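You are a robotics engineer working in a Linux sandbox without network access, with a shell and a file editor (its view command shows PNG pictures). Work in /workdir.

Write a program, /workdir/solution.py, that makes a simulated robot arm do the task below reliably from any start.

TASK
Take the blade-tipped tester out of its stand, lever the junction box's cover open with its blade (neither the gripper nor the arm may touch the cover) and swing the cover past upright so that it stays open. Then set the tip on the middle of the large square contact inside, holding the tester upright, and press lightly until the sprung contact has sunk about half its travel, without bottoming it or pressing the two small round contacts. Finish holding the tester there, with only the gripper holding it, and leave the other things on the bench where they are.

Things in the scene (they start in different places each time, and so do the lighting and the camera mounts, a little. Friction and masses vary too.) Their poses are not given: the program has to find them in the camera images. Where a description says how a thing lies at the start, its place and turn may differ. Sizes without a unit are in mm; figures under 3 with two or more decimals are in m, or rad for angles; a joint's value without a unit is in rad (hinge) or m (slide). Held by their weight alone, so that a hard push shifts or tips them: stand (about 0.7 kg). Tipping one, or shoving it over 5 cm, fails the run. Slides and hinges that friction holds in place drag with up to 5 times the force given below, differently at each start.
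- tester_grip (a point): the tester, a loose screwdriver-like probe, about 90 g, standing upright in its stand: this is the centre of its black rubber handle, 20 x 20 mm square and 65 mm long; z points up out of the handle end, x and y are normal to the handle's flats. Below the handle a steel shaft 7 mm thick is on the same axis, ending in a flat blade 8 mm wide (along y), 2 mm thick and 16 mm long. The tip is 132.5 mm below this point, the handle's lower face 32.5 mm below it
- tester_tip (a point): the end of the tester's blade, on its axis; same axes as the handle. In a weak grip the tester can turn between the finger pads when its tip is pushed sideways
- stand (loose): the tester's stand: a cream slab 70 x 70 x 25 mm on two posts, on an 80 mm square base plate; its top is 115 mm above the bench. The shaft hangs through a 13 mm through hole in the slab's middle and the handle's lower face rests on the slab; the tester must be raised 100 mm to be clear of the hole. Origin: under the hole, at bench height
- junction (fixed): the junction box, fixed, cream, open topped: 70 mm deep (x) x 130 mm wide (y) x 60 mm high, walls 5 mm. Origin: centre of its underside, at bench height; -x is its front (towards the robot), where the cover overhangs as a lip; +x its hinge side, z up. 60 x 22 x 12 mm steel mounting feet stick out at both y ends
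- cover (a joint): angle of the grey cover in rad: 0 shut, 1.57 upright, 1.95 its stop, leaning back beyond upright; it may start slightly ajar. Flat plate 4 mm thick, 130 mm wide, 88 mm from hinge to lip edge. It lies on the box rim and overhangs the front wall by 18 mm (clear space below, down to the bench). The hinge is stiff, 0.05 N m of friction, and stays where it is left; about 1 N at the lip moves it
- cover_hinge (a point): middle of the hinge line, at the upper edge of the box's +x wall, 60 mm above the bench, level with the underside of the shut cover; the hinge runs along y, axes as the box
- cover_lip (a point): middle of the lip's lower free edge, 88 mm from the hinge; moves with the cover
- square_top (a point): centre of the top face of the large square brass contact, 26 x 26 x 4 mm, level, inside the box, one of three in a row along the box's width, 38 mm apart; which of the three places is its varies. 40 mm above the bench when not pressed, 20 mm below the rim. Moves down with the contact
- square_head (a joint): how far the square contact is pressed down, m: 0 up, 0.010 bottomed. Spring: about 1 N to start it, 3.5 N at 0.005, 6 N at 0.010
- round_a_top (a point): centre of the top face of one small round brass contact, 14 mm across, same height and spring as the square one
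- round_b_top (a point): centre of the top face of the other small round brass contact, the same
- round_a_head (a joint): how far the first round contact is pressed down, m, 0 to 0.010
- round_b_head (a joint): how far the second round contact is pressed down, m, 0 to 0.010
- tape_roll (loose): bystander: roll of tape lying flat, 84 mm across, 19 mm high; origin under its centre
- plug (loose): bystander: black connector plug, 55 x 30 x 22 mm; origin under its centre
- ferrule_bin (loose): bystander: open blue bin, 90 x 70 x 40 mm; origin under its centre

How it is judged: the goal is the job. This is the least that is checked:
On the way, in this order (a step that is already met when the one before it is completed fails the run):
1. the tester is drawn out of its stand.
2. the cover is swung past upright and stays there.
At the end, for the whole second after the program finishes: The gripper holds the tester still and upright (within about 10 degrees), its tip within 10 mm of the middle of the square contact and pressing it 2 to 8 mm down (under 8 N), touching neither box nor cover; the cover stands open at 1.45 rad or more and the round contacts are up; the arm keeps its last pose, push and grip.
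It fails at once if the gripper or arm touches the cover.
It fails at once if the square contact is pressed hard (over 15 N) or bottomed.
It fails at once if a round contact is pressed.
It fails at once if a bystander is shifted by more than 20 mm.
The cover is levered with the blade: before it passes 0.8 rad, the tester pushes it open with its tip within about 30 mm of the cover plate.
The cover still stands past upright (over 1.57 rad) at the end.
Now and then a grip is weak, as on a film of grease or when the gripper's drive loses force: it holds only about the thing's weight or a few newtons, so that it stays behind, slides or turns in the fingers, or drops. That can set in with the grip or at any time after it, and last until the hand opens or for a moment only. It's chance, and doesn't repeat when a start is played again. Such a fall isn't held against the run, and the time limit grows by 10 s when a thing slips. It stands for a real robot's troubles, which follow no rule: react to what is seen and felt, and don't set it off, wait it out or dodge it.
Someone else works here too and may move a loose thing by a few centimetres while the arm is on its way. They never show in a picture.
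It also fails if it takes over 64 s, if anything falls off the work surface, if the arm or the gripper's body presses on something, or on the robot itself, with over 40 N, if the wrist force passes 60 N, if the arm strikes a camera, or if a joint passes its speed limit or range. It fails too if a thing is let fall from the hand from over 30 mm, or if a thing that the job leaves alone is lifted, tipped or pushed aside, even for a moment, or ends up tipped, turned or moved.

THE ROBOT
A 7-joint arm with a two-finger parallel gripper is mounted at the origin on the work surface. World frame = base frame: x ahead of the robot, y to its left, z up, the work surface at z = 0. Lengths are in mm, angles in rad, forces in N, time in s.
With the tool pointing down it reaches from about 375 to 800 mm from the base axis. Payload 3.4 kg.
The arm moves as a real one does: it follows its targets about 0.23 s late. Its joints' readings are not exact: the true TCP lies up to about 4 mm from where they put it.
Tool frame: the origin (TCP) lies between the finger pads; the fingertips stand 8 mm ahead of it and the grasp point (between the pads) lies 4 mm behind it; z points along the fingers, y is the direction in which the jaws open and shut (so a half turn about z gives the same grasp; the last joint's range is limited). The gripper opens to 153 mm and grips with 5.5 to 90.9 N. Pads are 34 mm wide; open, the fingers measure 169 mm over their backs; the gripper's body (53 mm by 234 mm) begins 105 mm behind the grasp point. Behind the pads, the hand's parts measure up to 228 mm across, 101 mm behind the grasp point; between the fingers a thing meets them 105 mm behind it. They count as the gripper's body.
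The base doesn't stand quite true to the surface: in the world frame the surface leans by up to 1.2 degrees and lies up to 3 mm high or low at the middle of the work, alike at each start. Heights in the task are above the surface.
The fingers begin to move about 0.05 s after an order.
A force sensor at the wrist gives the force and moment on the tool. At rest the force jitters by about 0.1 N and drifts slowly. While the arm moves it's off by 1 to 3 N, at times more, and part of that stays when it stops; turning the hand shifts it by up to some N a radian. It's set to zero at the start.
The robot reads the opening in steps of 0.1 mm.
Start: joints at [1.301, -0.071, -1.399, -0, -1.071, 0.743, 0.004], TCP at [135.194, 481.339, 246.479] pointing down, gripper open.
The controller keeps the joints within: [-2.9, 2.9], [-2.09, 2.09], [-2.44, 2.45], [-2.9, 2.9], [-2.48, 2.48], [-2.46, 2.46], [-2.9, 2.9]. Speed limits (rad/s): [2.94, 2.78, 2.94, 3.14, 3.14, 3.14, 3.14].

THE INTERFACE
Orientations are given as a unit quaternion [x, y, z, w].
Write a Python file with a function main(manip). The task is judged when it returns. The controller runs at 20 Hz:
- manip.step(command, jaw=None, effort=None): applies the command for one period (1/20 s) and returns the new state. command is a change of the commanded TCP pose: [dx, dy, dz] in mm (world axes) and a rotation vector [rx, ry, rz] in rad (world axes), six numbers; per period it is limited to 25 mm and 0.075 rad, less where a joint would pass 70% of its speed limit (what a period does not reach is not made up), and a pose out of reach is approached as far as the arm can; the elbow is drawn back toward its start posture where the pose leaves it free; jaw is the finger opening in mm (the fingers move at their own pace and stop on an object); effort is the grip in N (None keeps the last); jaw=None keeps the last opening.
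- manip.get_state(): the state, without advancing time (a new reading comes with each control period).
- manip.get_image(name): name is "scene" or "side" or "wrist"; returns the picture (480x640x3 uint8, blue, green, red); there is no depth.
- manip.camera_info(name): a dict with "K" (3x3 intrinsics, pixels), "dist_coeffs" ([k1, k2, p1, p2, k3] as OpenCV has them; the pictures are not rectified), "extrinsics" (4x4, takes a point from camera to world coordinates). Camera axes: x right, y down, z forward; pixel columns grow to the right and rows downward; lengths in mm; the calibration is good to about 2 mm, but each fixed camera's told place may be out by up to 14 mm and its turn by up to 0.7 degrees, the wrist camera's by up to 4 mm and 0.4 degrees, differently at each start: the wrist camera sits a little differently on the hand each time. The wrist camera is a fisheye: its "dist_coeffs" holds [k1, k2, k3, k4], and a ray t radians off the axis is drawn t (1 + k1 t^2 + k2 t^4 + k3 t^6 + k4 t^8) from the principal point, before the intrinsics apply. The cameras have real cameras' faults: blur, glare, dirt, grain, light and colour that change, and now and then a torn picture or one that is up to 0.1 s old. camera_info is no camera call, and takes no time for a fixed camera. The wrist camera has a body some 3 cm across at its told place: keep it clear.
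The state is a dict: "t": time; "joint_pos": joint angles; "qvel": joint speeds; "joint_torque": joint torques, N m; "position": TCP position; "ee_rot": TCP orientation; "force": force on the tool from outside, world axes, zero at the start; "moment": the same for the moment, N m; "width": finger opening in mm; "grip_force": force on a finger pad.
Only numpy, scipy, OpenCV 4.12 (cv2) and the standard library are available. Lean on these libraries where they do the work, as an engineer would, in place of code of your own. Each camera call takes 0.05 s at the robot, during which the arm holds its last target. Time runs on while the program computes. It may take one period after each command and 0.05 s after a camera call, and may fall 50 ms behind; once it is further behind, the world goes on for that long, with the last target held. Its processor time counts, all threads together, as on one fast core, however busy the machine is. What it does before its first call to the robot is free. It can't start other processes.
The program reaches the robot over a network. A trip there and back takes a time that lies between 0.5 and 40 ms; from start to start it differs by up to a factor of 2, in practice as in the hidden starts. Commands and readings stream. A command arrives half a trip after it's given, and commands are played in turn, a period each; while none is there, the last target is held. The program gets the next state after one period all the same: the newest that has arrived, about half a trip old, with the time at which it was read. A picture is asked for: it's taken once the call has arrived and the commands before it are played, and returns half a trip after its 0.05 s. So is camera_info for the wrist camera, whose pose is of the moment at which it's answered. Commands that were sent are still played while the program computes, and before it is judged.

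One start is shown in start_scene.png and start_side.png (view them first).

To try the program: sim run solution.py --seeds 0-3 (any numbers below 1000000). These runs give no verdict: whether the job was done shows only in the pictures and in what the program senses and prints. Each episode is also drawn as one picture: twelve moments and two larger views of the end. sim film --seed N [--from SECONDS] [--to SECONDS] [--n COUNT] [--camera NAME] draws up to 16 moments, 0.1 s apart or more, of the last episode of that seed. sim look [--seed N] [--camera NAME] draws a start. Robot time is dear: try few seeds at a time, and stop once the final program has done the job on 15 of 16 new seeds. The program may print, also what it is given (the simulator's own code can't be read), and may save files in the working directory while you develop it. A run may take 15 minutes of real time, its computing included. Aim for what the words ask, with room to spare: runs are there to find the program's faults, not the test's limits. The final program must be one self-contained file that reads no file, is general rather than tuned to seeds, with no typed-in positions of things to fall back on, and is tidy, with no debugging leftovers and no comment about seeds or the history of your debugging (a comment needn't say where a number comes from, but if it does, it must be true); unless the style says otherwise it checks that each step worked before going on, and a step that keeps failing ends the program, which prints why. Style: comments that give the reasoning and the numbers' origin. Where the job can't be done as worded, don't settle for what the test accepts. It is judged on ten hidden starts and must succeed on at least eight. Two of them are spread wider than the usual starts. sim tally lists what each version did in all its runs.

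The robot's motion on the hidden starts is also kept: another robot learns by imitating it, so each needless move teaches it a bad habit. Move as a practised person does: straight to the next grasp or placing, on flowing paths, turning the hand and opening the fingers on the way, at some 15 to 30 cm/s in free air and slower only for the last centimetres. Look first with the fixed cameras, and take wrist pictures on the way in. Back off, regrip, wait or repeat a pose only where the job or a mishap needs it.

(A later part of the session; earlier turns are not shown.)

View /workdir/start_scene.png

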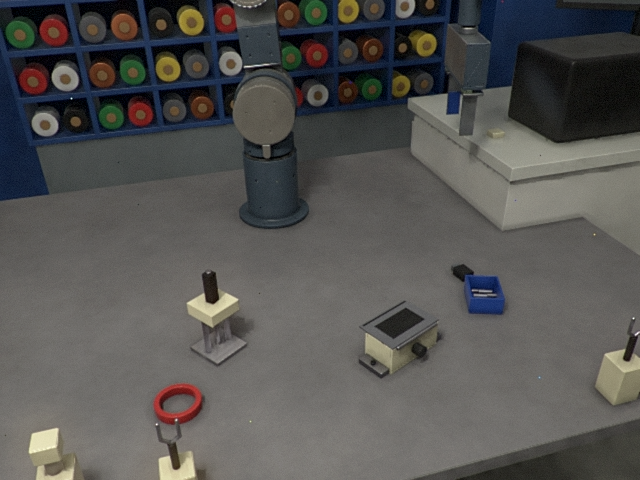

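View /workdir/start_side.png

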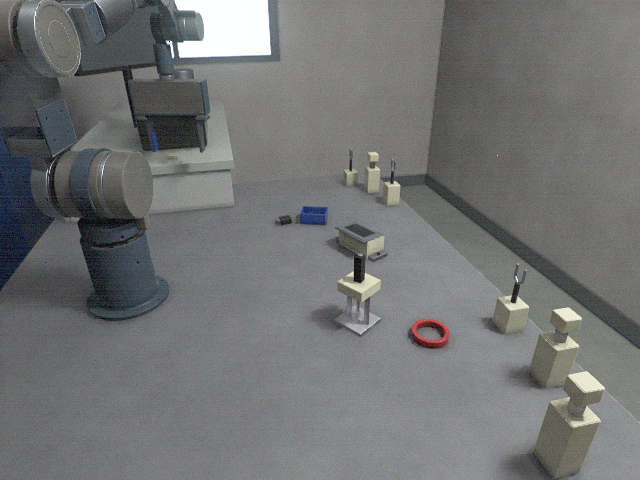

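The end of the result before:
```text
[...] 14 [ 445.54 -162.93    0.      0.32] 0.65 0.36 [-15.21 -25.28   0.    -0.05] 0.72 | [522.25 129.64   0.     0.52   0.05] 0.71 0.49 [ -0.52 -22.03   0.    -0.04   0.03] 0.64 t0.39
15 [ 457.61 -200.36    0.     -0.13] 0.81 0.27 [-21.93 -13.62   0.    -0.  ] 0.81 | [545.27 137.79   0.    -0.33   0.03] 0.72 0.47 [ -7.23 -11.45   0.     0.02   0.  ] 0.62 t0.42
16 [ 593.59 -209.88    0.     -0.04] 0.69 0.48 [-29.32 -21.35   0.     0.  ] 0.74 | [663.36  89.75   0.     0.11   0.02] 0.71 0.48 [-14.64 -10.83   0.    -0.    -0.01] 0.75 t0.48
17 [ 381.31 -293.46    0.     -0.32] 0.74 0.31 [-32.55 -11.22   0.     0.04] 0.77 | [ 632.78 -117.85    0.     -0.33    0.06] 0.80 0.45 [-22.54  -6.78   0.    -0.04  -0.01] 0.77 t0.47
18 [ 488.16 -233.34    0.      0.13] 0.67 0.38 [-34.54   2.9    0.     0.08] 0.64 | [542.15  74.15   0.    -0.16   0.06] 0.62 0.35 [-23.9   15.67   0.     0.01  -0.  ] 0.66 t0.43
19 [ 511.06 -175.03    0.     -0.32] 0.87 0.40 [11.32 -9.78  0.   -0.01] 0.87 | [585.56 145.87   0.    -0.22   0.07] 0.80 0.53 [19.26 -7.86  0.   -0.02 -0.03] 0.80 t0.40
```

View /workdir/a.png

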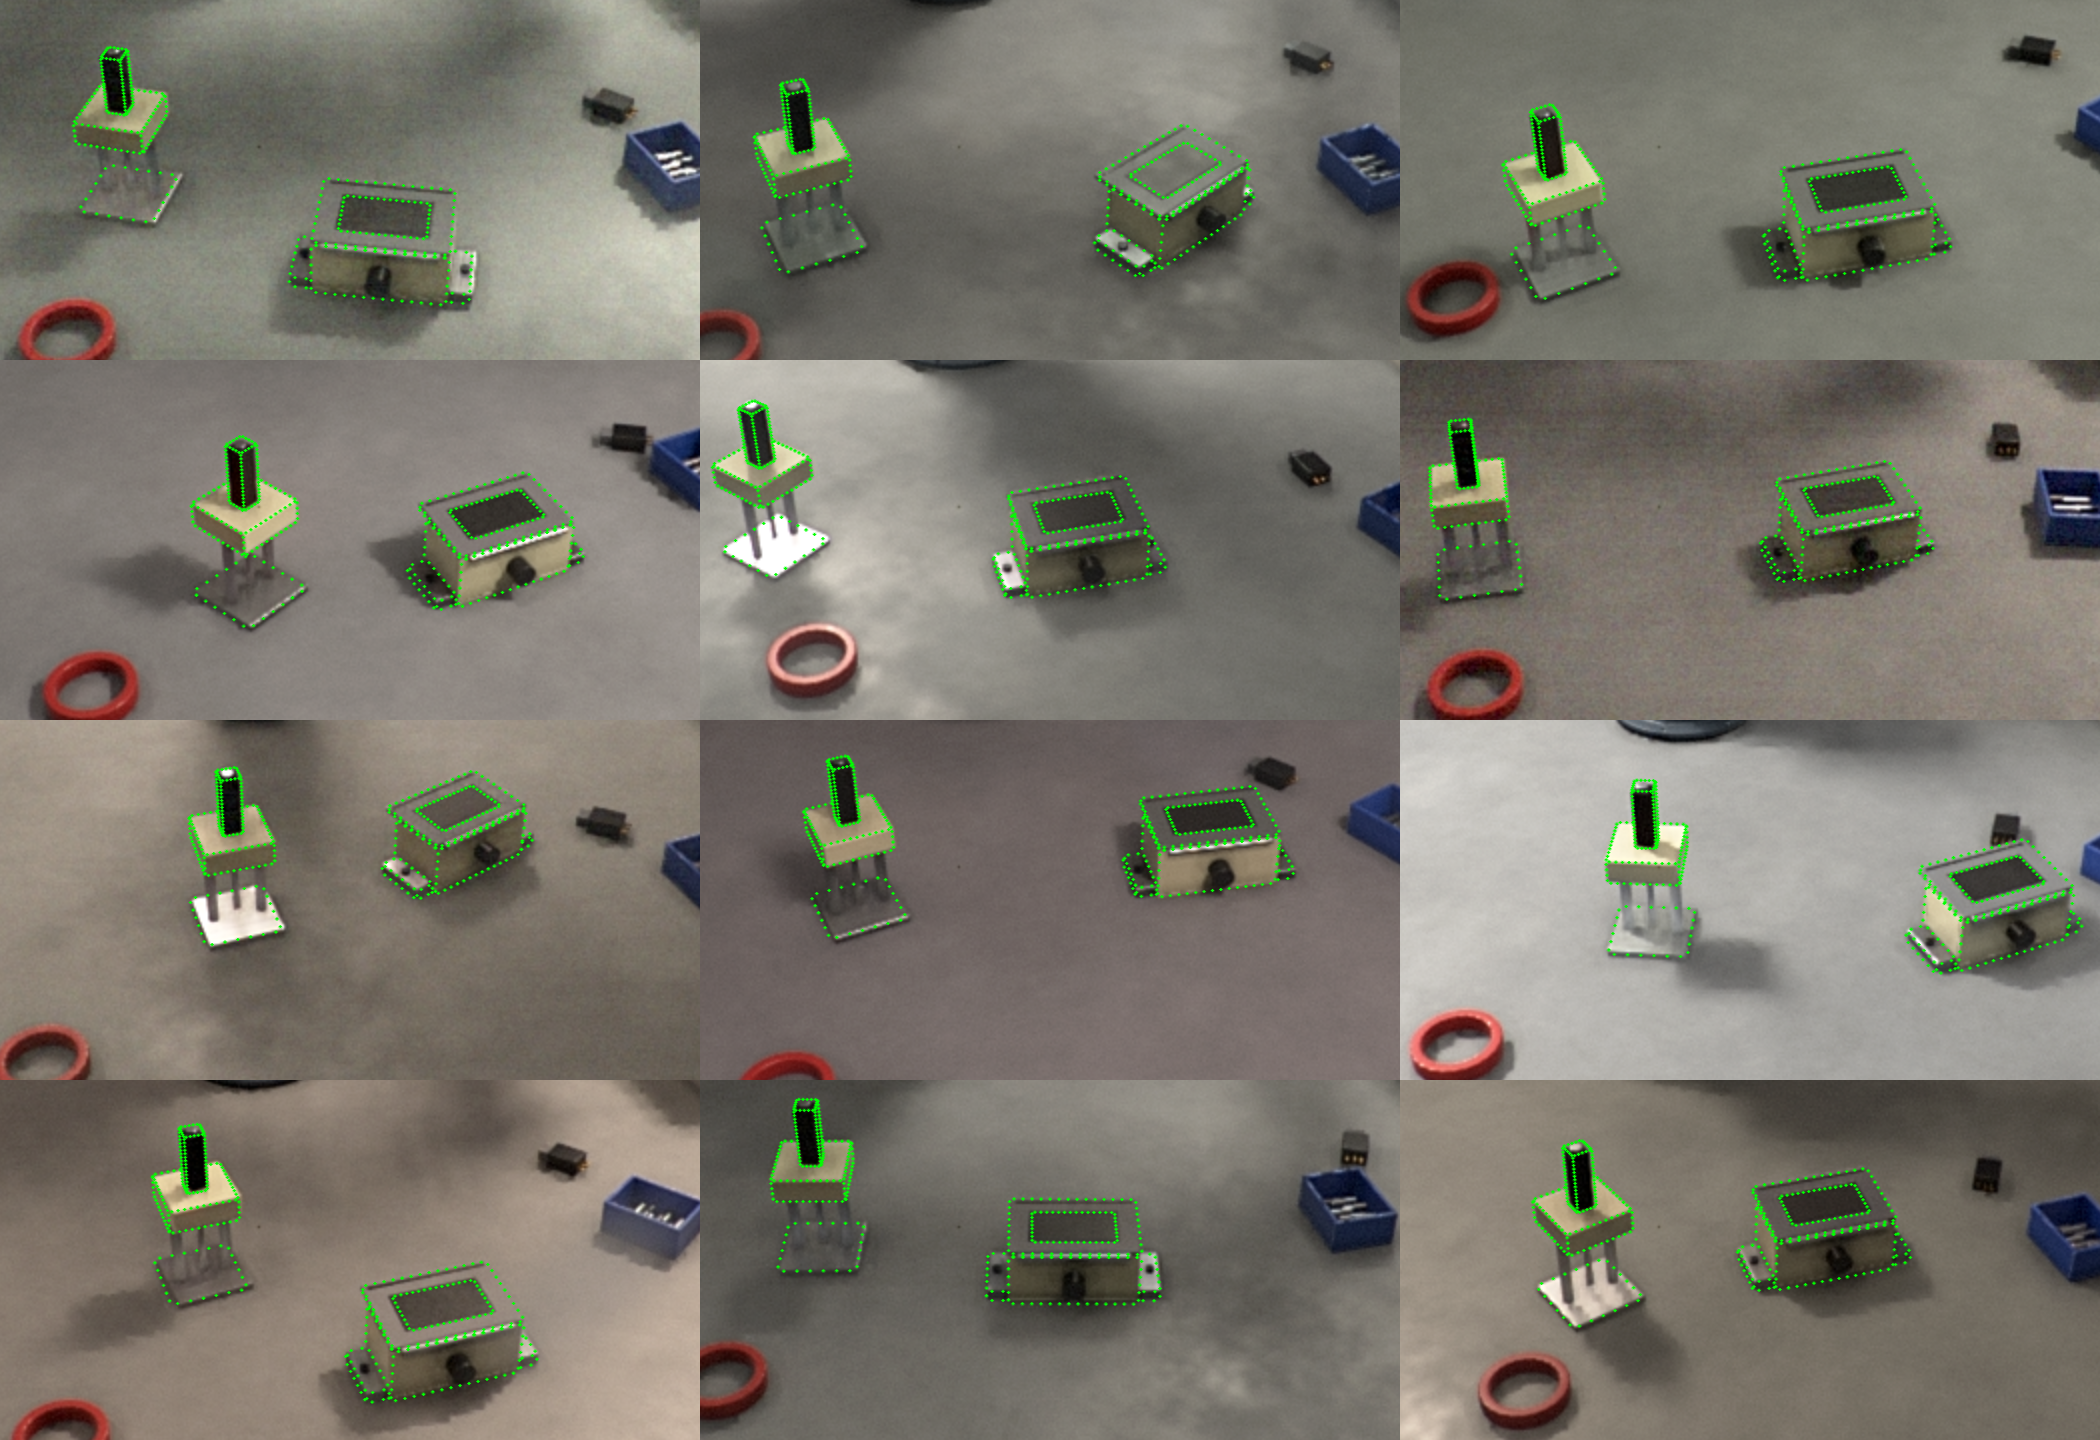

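```bash
cd /workdir; cat > log.py <<'E'

# ---- development logging wrapper
import pickle as _pk, traceback as _tb
_main = main
NOTES=[]
class _Log:
    def __init__(s,m): s.m=m; s.states=[]; s.imgs=[]; s.info={}
    def step(s,c,jaw=None,effort=None):
        st=s.m.step(c,jaw=jaw,effort=effort); s.states.append(dict(st,cmd=np.array(c),jaw=jaw)); return st
    def get_state(s): return s.m.get_state()
    def get_image(s,n):
        a=s.m.get_state(); im=s.m.get_image(n); s.imgs.append((n,a,s.m.get_state(),im)); return im
    def camera_info(s,n):
        s.info[n]=s.m.camera_info(n); return s.info[n]
def main(m):
    np.set_printoptions(precision=2,suppress=True,linewidth=200)
    L=_Log(m)
    try: _main(L)
    except Exception: print(_tb.format_exc())
    finally:
        key='%d'%(m.camera_info('scene')['extrinsics'][0,3]*1000); print('KEY',key)
        _pk.dump(dict(states=L.states,imgs=L.imgs,info=L.info,notes=NOTES),open('d/run_%s.pk'%key,'wb'))
E
cat > go.sh <<'E'
#!/bin/bash
# go.sh seeds files...
s=$1; shift; cat "$@" log.py > dev.py
sim run dev.py --seeds $s > out.txt; grep -v KEY out.txt
awk '/^seed/{s=$2;sub(":","",s)} /KEY/{print "mv d/run_"$2".pk d/r"s".pk"}' out.txt | sh
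E
chmod +x go.sh
cat > e1.py <<'E'
class Arm:
    def __init__(s,m):
        s.m=m; s.state=m.get_state(); s.sent=s.tcp(); s.trail=deque([s.sent]*6,6); s.jaw=None; s.effort=None
    def tcp(s):
        return pose(s.state['position'],Rotation.from_quat(s.state['ee_rot']).as_rotvec())
    def step(s,T=None):
        s.trail.append(s.trail[-1] if T is None else T)
        M=np.mean(s.trail,0); u,_,vt=np.linalg.svd(M[:3,:3]); M[:3,:3]=u@vt
        s.state=s.m.step(np.r_[M[:3,3]-s.sent[:3,3],Rotation.from_matrix(M[:3,:3]@s.sent[:3,:3].T).as_rotvec()],s.jaw,s.effort); s.sent=M
    def move(s,T,v=250,w=1.0):
        A=s.trail[-1]; r=Rotation.from_matrix(T[:3,:3]@A[:3,:3].T).as_rotvec(); d=T[:3,3]-A[:3,3]
        n=max(1,int(np.ceil(max(np.linalg.norm(d)/v,np.linalg.norm(r)/w)*20)))
        for k in range(1,n+1):
            M=pose(rotvec=r*k/n)@A; M[:3,3]=A[:3,3]+d*k/n; s.step(M)
    def wait(s,n):
        for _ in range(n): s.step()
def hand(xyz,yaw,tilt=0):
    D=np.eye(4); D[:3,:3]=[[0,-1,0],[-1,0,0],[0,0,-1]]
    return pose(xyz,(0,0,yaw))@pose(rotvec=(0,-tilt,0))@D
def main(m):
    a=Arm(m); I={n:m.camera_info(n) for n in('scene','side','wrist')}
    mount=inv(a.tcp())@I['wrist']['extrinsics']
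    def wrist():
        im=m.get_image('wrist'); a.state=m.get_state(); return View(im,I['wrist'],a.tcp()@mount)
    v=View(m.get_image('scene'),I['scene']); v2=View(m.get_image('side'),I['side'])
    tiles=[(x,y) for x in (400,560,720) for y in range(-400,401,160)]
    s,qs,_=search(v,stand_model,[(x,y,0,a) for x,y in tiles for a in np.radians([-30,0,30])],85,2,[20,20,0,.3])
    b,qb,c=search(v,box_model,[(x,y,0,a,.04) for x,y in tiles for a in np.radians(np.arange(-45,46,15))],85,2,[20,20,0,.3,.1])
    s=(s+search(v2,stand_model,[s],50,1,[20,20,0,.3])[0])/2
    b=(b+search(v2,box_model,[b],50,1,[20,20,0,.3,.1])[0])/2
    a.jaw=70; a.effort=60
    a.move(hand((b[0]-60,b[1]-20,250),s[3])); wrist()
    a.move(hand((s[0],s[1],235),s[3])); a.wait(6); wrist(); a.wait(8)
    s1,q,_=search(wrist(),stand_model,[s],50,2,[20,20,8,.3]); print(s,s1,q)
    b[:2]+=(s1-s)[:2]
    a.move(hand(s1[:3]+(0,0,143),s1[3]),150); a.wait(14)
    s2,q,_=search(wrist(),stand_model,[s1],20,2,[20,20,8,.3]); print(s2,q)
    a.jaw=0; a.wait(20); wrist()
    a.move(hand(s1[:3]+(0,0,275),s1[3]),150); a.wait(14); wrist()
    B=pose(b[:3],(0,0,b[3]))
    a.move(hand(apply(B,(-85,0,95)),b[3],.7)@pose((0,0,-128))); a.wait(16)
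    b1,q,_=search(wrist(),box_model,[b],30,2,[20,20,8,.3,.1]); print(b,b1,q)
    B=pose(b1[:3],(0,0,b1[3]))
    a.move(hand(apply(B,(-70,0,50)),b[3],.7)@pose((0,0,-128))); a.wait(16)
    b2,q,_=search(wrist(),box_model,[b1],30,2,[20,20,8,.3,.1]); print(b2,q)
    m.get_image('side')
    if q<.4: return
    B=pose(b2[:3],(0,0,b2[3]))
    a.move(hand(apply(B,(-43,0,42)),b2[3],.7)@pose((0,0,-128)),80); a.wait(12); wrist()
    for ang in np.arange(0,1.8,.05):
        r=78-8*min(1,ang)
        a.move(hand(apply(B,(35-r*np.cos(ang),0,60+r*np.sin(ang))),b2[3],np.interp(ang,[.3,1.75],[.7,.15]))@pose((0,0,-128)),80)
        if abs(ang-.8)<.01: wrist()
    a.wait(12); wrist()
    a.move(hand(apply(B,(0,0,100)),b2[3],0)@pose((0,0,-128)),120); a.wait(20); wrist(); m.get_image('scene'); m.get_image('side')
E
./go.sh 0-1 vis.py e1.py
cat > show.py <<'E'
import pickle,sys,cv2,numpy as np
o=pickle.load(open('d/r%s.pk'%sys.argv[1],'rb'))
ims=[]
for n,a,b,im in o['imgs'][2:]:
    im=im.copy(); cv2.putText(im,'%.2f %.2f'%(a['t'],b['t']),(5,470),0,.7,(0,0,255),2); ims.append(im)
ims=ims[int(sys.argv[3]) if len(sys.argv)>3 else 0:][:12]
while len(ims)%3: ims.append(ims[0]*0)
cv2.imwrite(sys.argv[2],np.vstack([np.hstack(ims[i:i+3]) for i in range(0,len(ims),3)]))
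E
python3 show.py 0 a.png 2; python3 show.py 1 b.png 1
```

View /workdir/a.png

View /workdir/b.png

```text
seed 0: ran (20.95 s, 0.27 s of it while the program computed)
  peaks (forces smoothed over 0.04 s; joint_speed as a share of its limit): {'wrist_N': 4.68, 'joint_speed': 0.44}
  printed:
    [ 465.73 -261.47    0.     -0.49] [ 474.37 -257.    -11.34   -0.51] 0.49463135
    [ 474.12 -258.55  -14.43   -0.53] 0.5589252
    [657.82 -36.15   0.    -0.43   0.07] [656.89 -38.12  -0.75  -0.45   0.05] 0.4425852
    [655.03 -37.55   0.72  -0.46   0.05] 0.46862474
seed 1: ran (21.25 s, 0.38 s of it while the program computed)
  peaks (forces smoothed over 0.04 s; joint_speed as a share of its limit): {'wrist_N': 24.84, 'joint_speed': 0.34}
  printed:
    [ 536.46 -286.65    0.      0.13] [ 520.91 -270.81   -7.94    0.16] 0.6626217
    [ 521.23 -270.99   -9.85    0.16] 0.6088281
    [602.18  83.48   0.     0.44   0.02] [606.31  83.88  -3.51   0.43  -0.01] 0.60208863
    [605.3   80.43  -1.54   0.44  -0.01] 0.48983645
seed 0 drawn, picture: /workdir/pics/film_22_0.png
seed 1 drawn, picture: /workdir/pics/film_22_1.png
2 run
```

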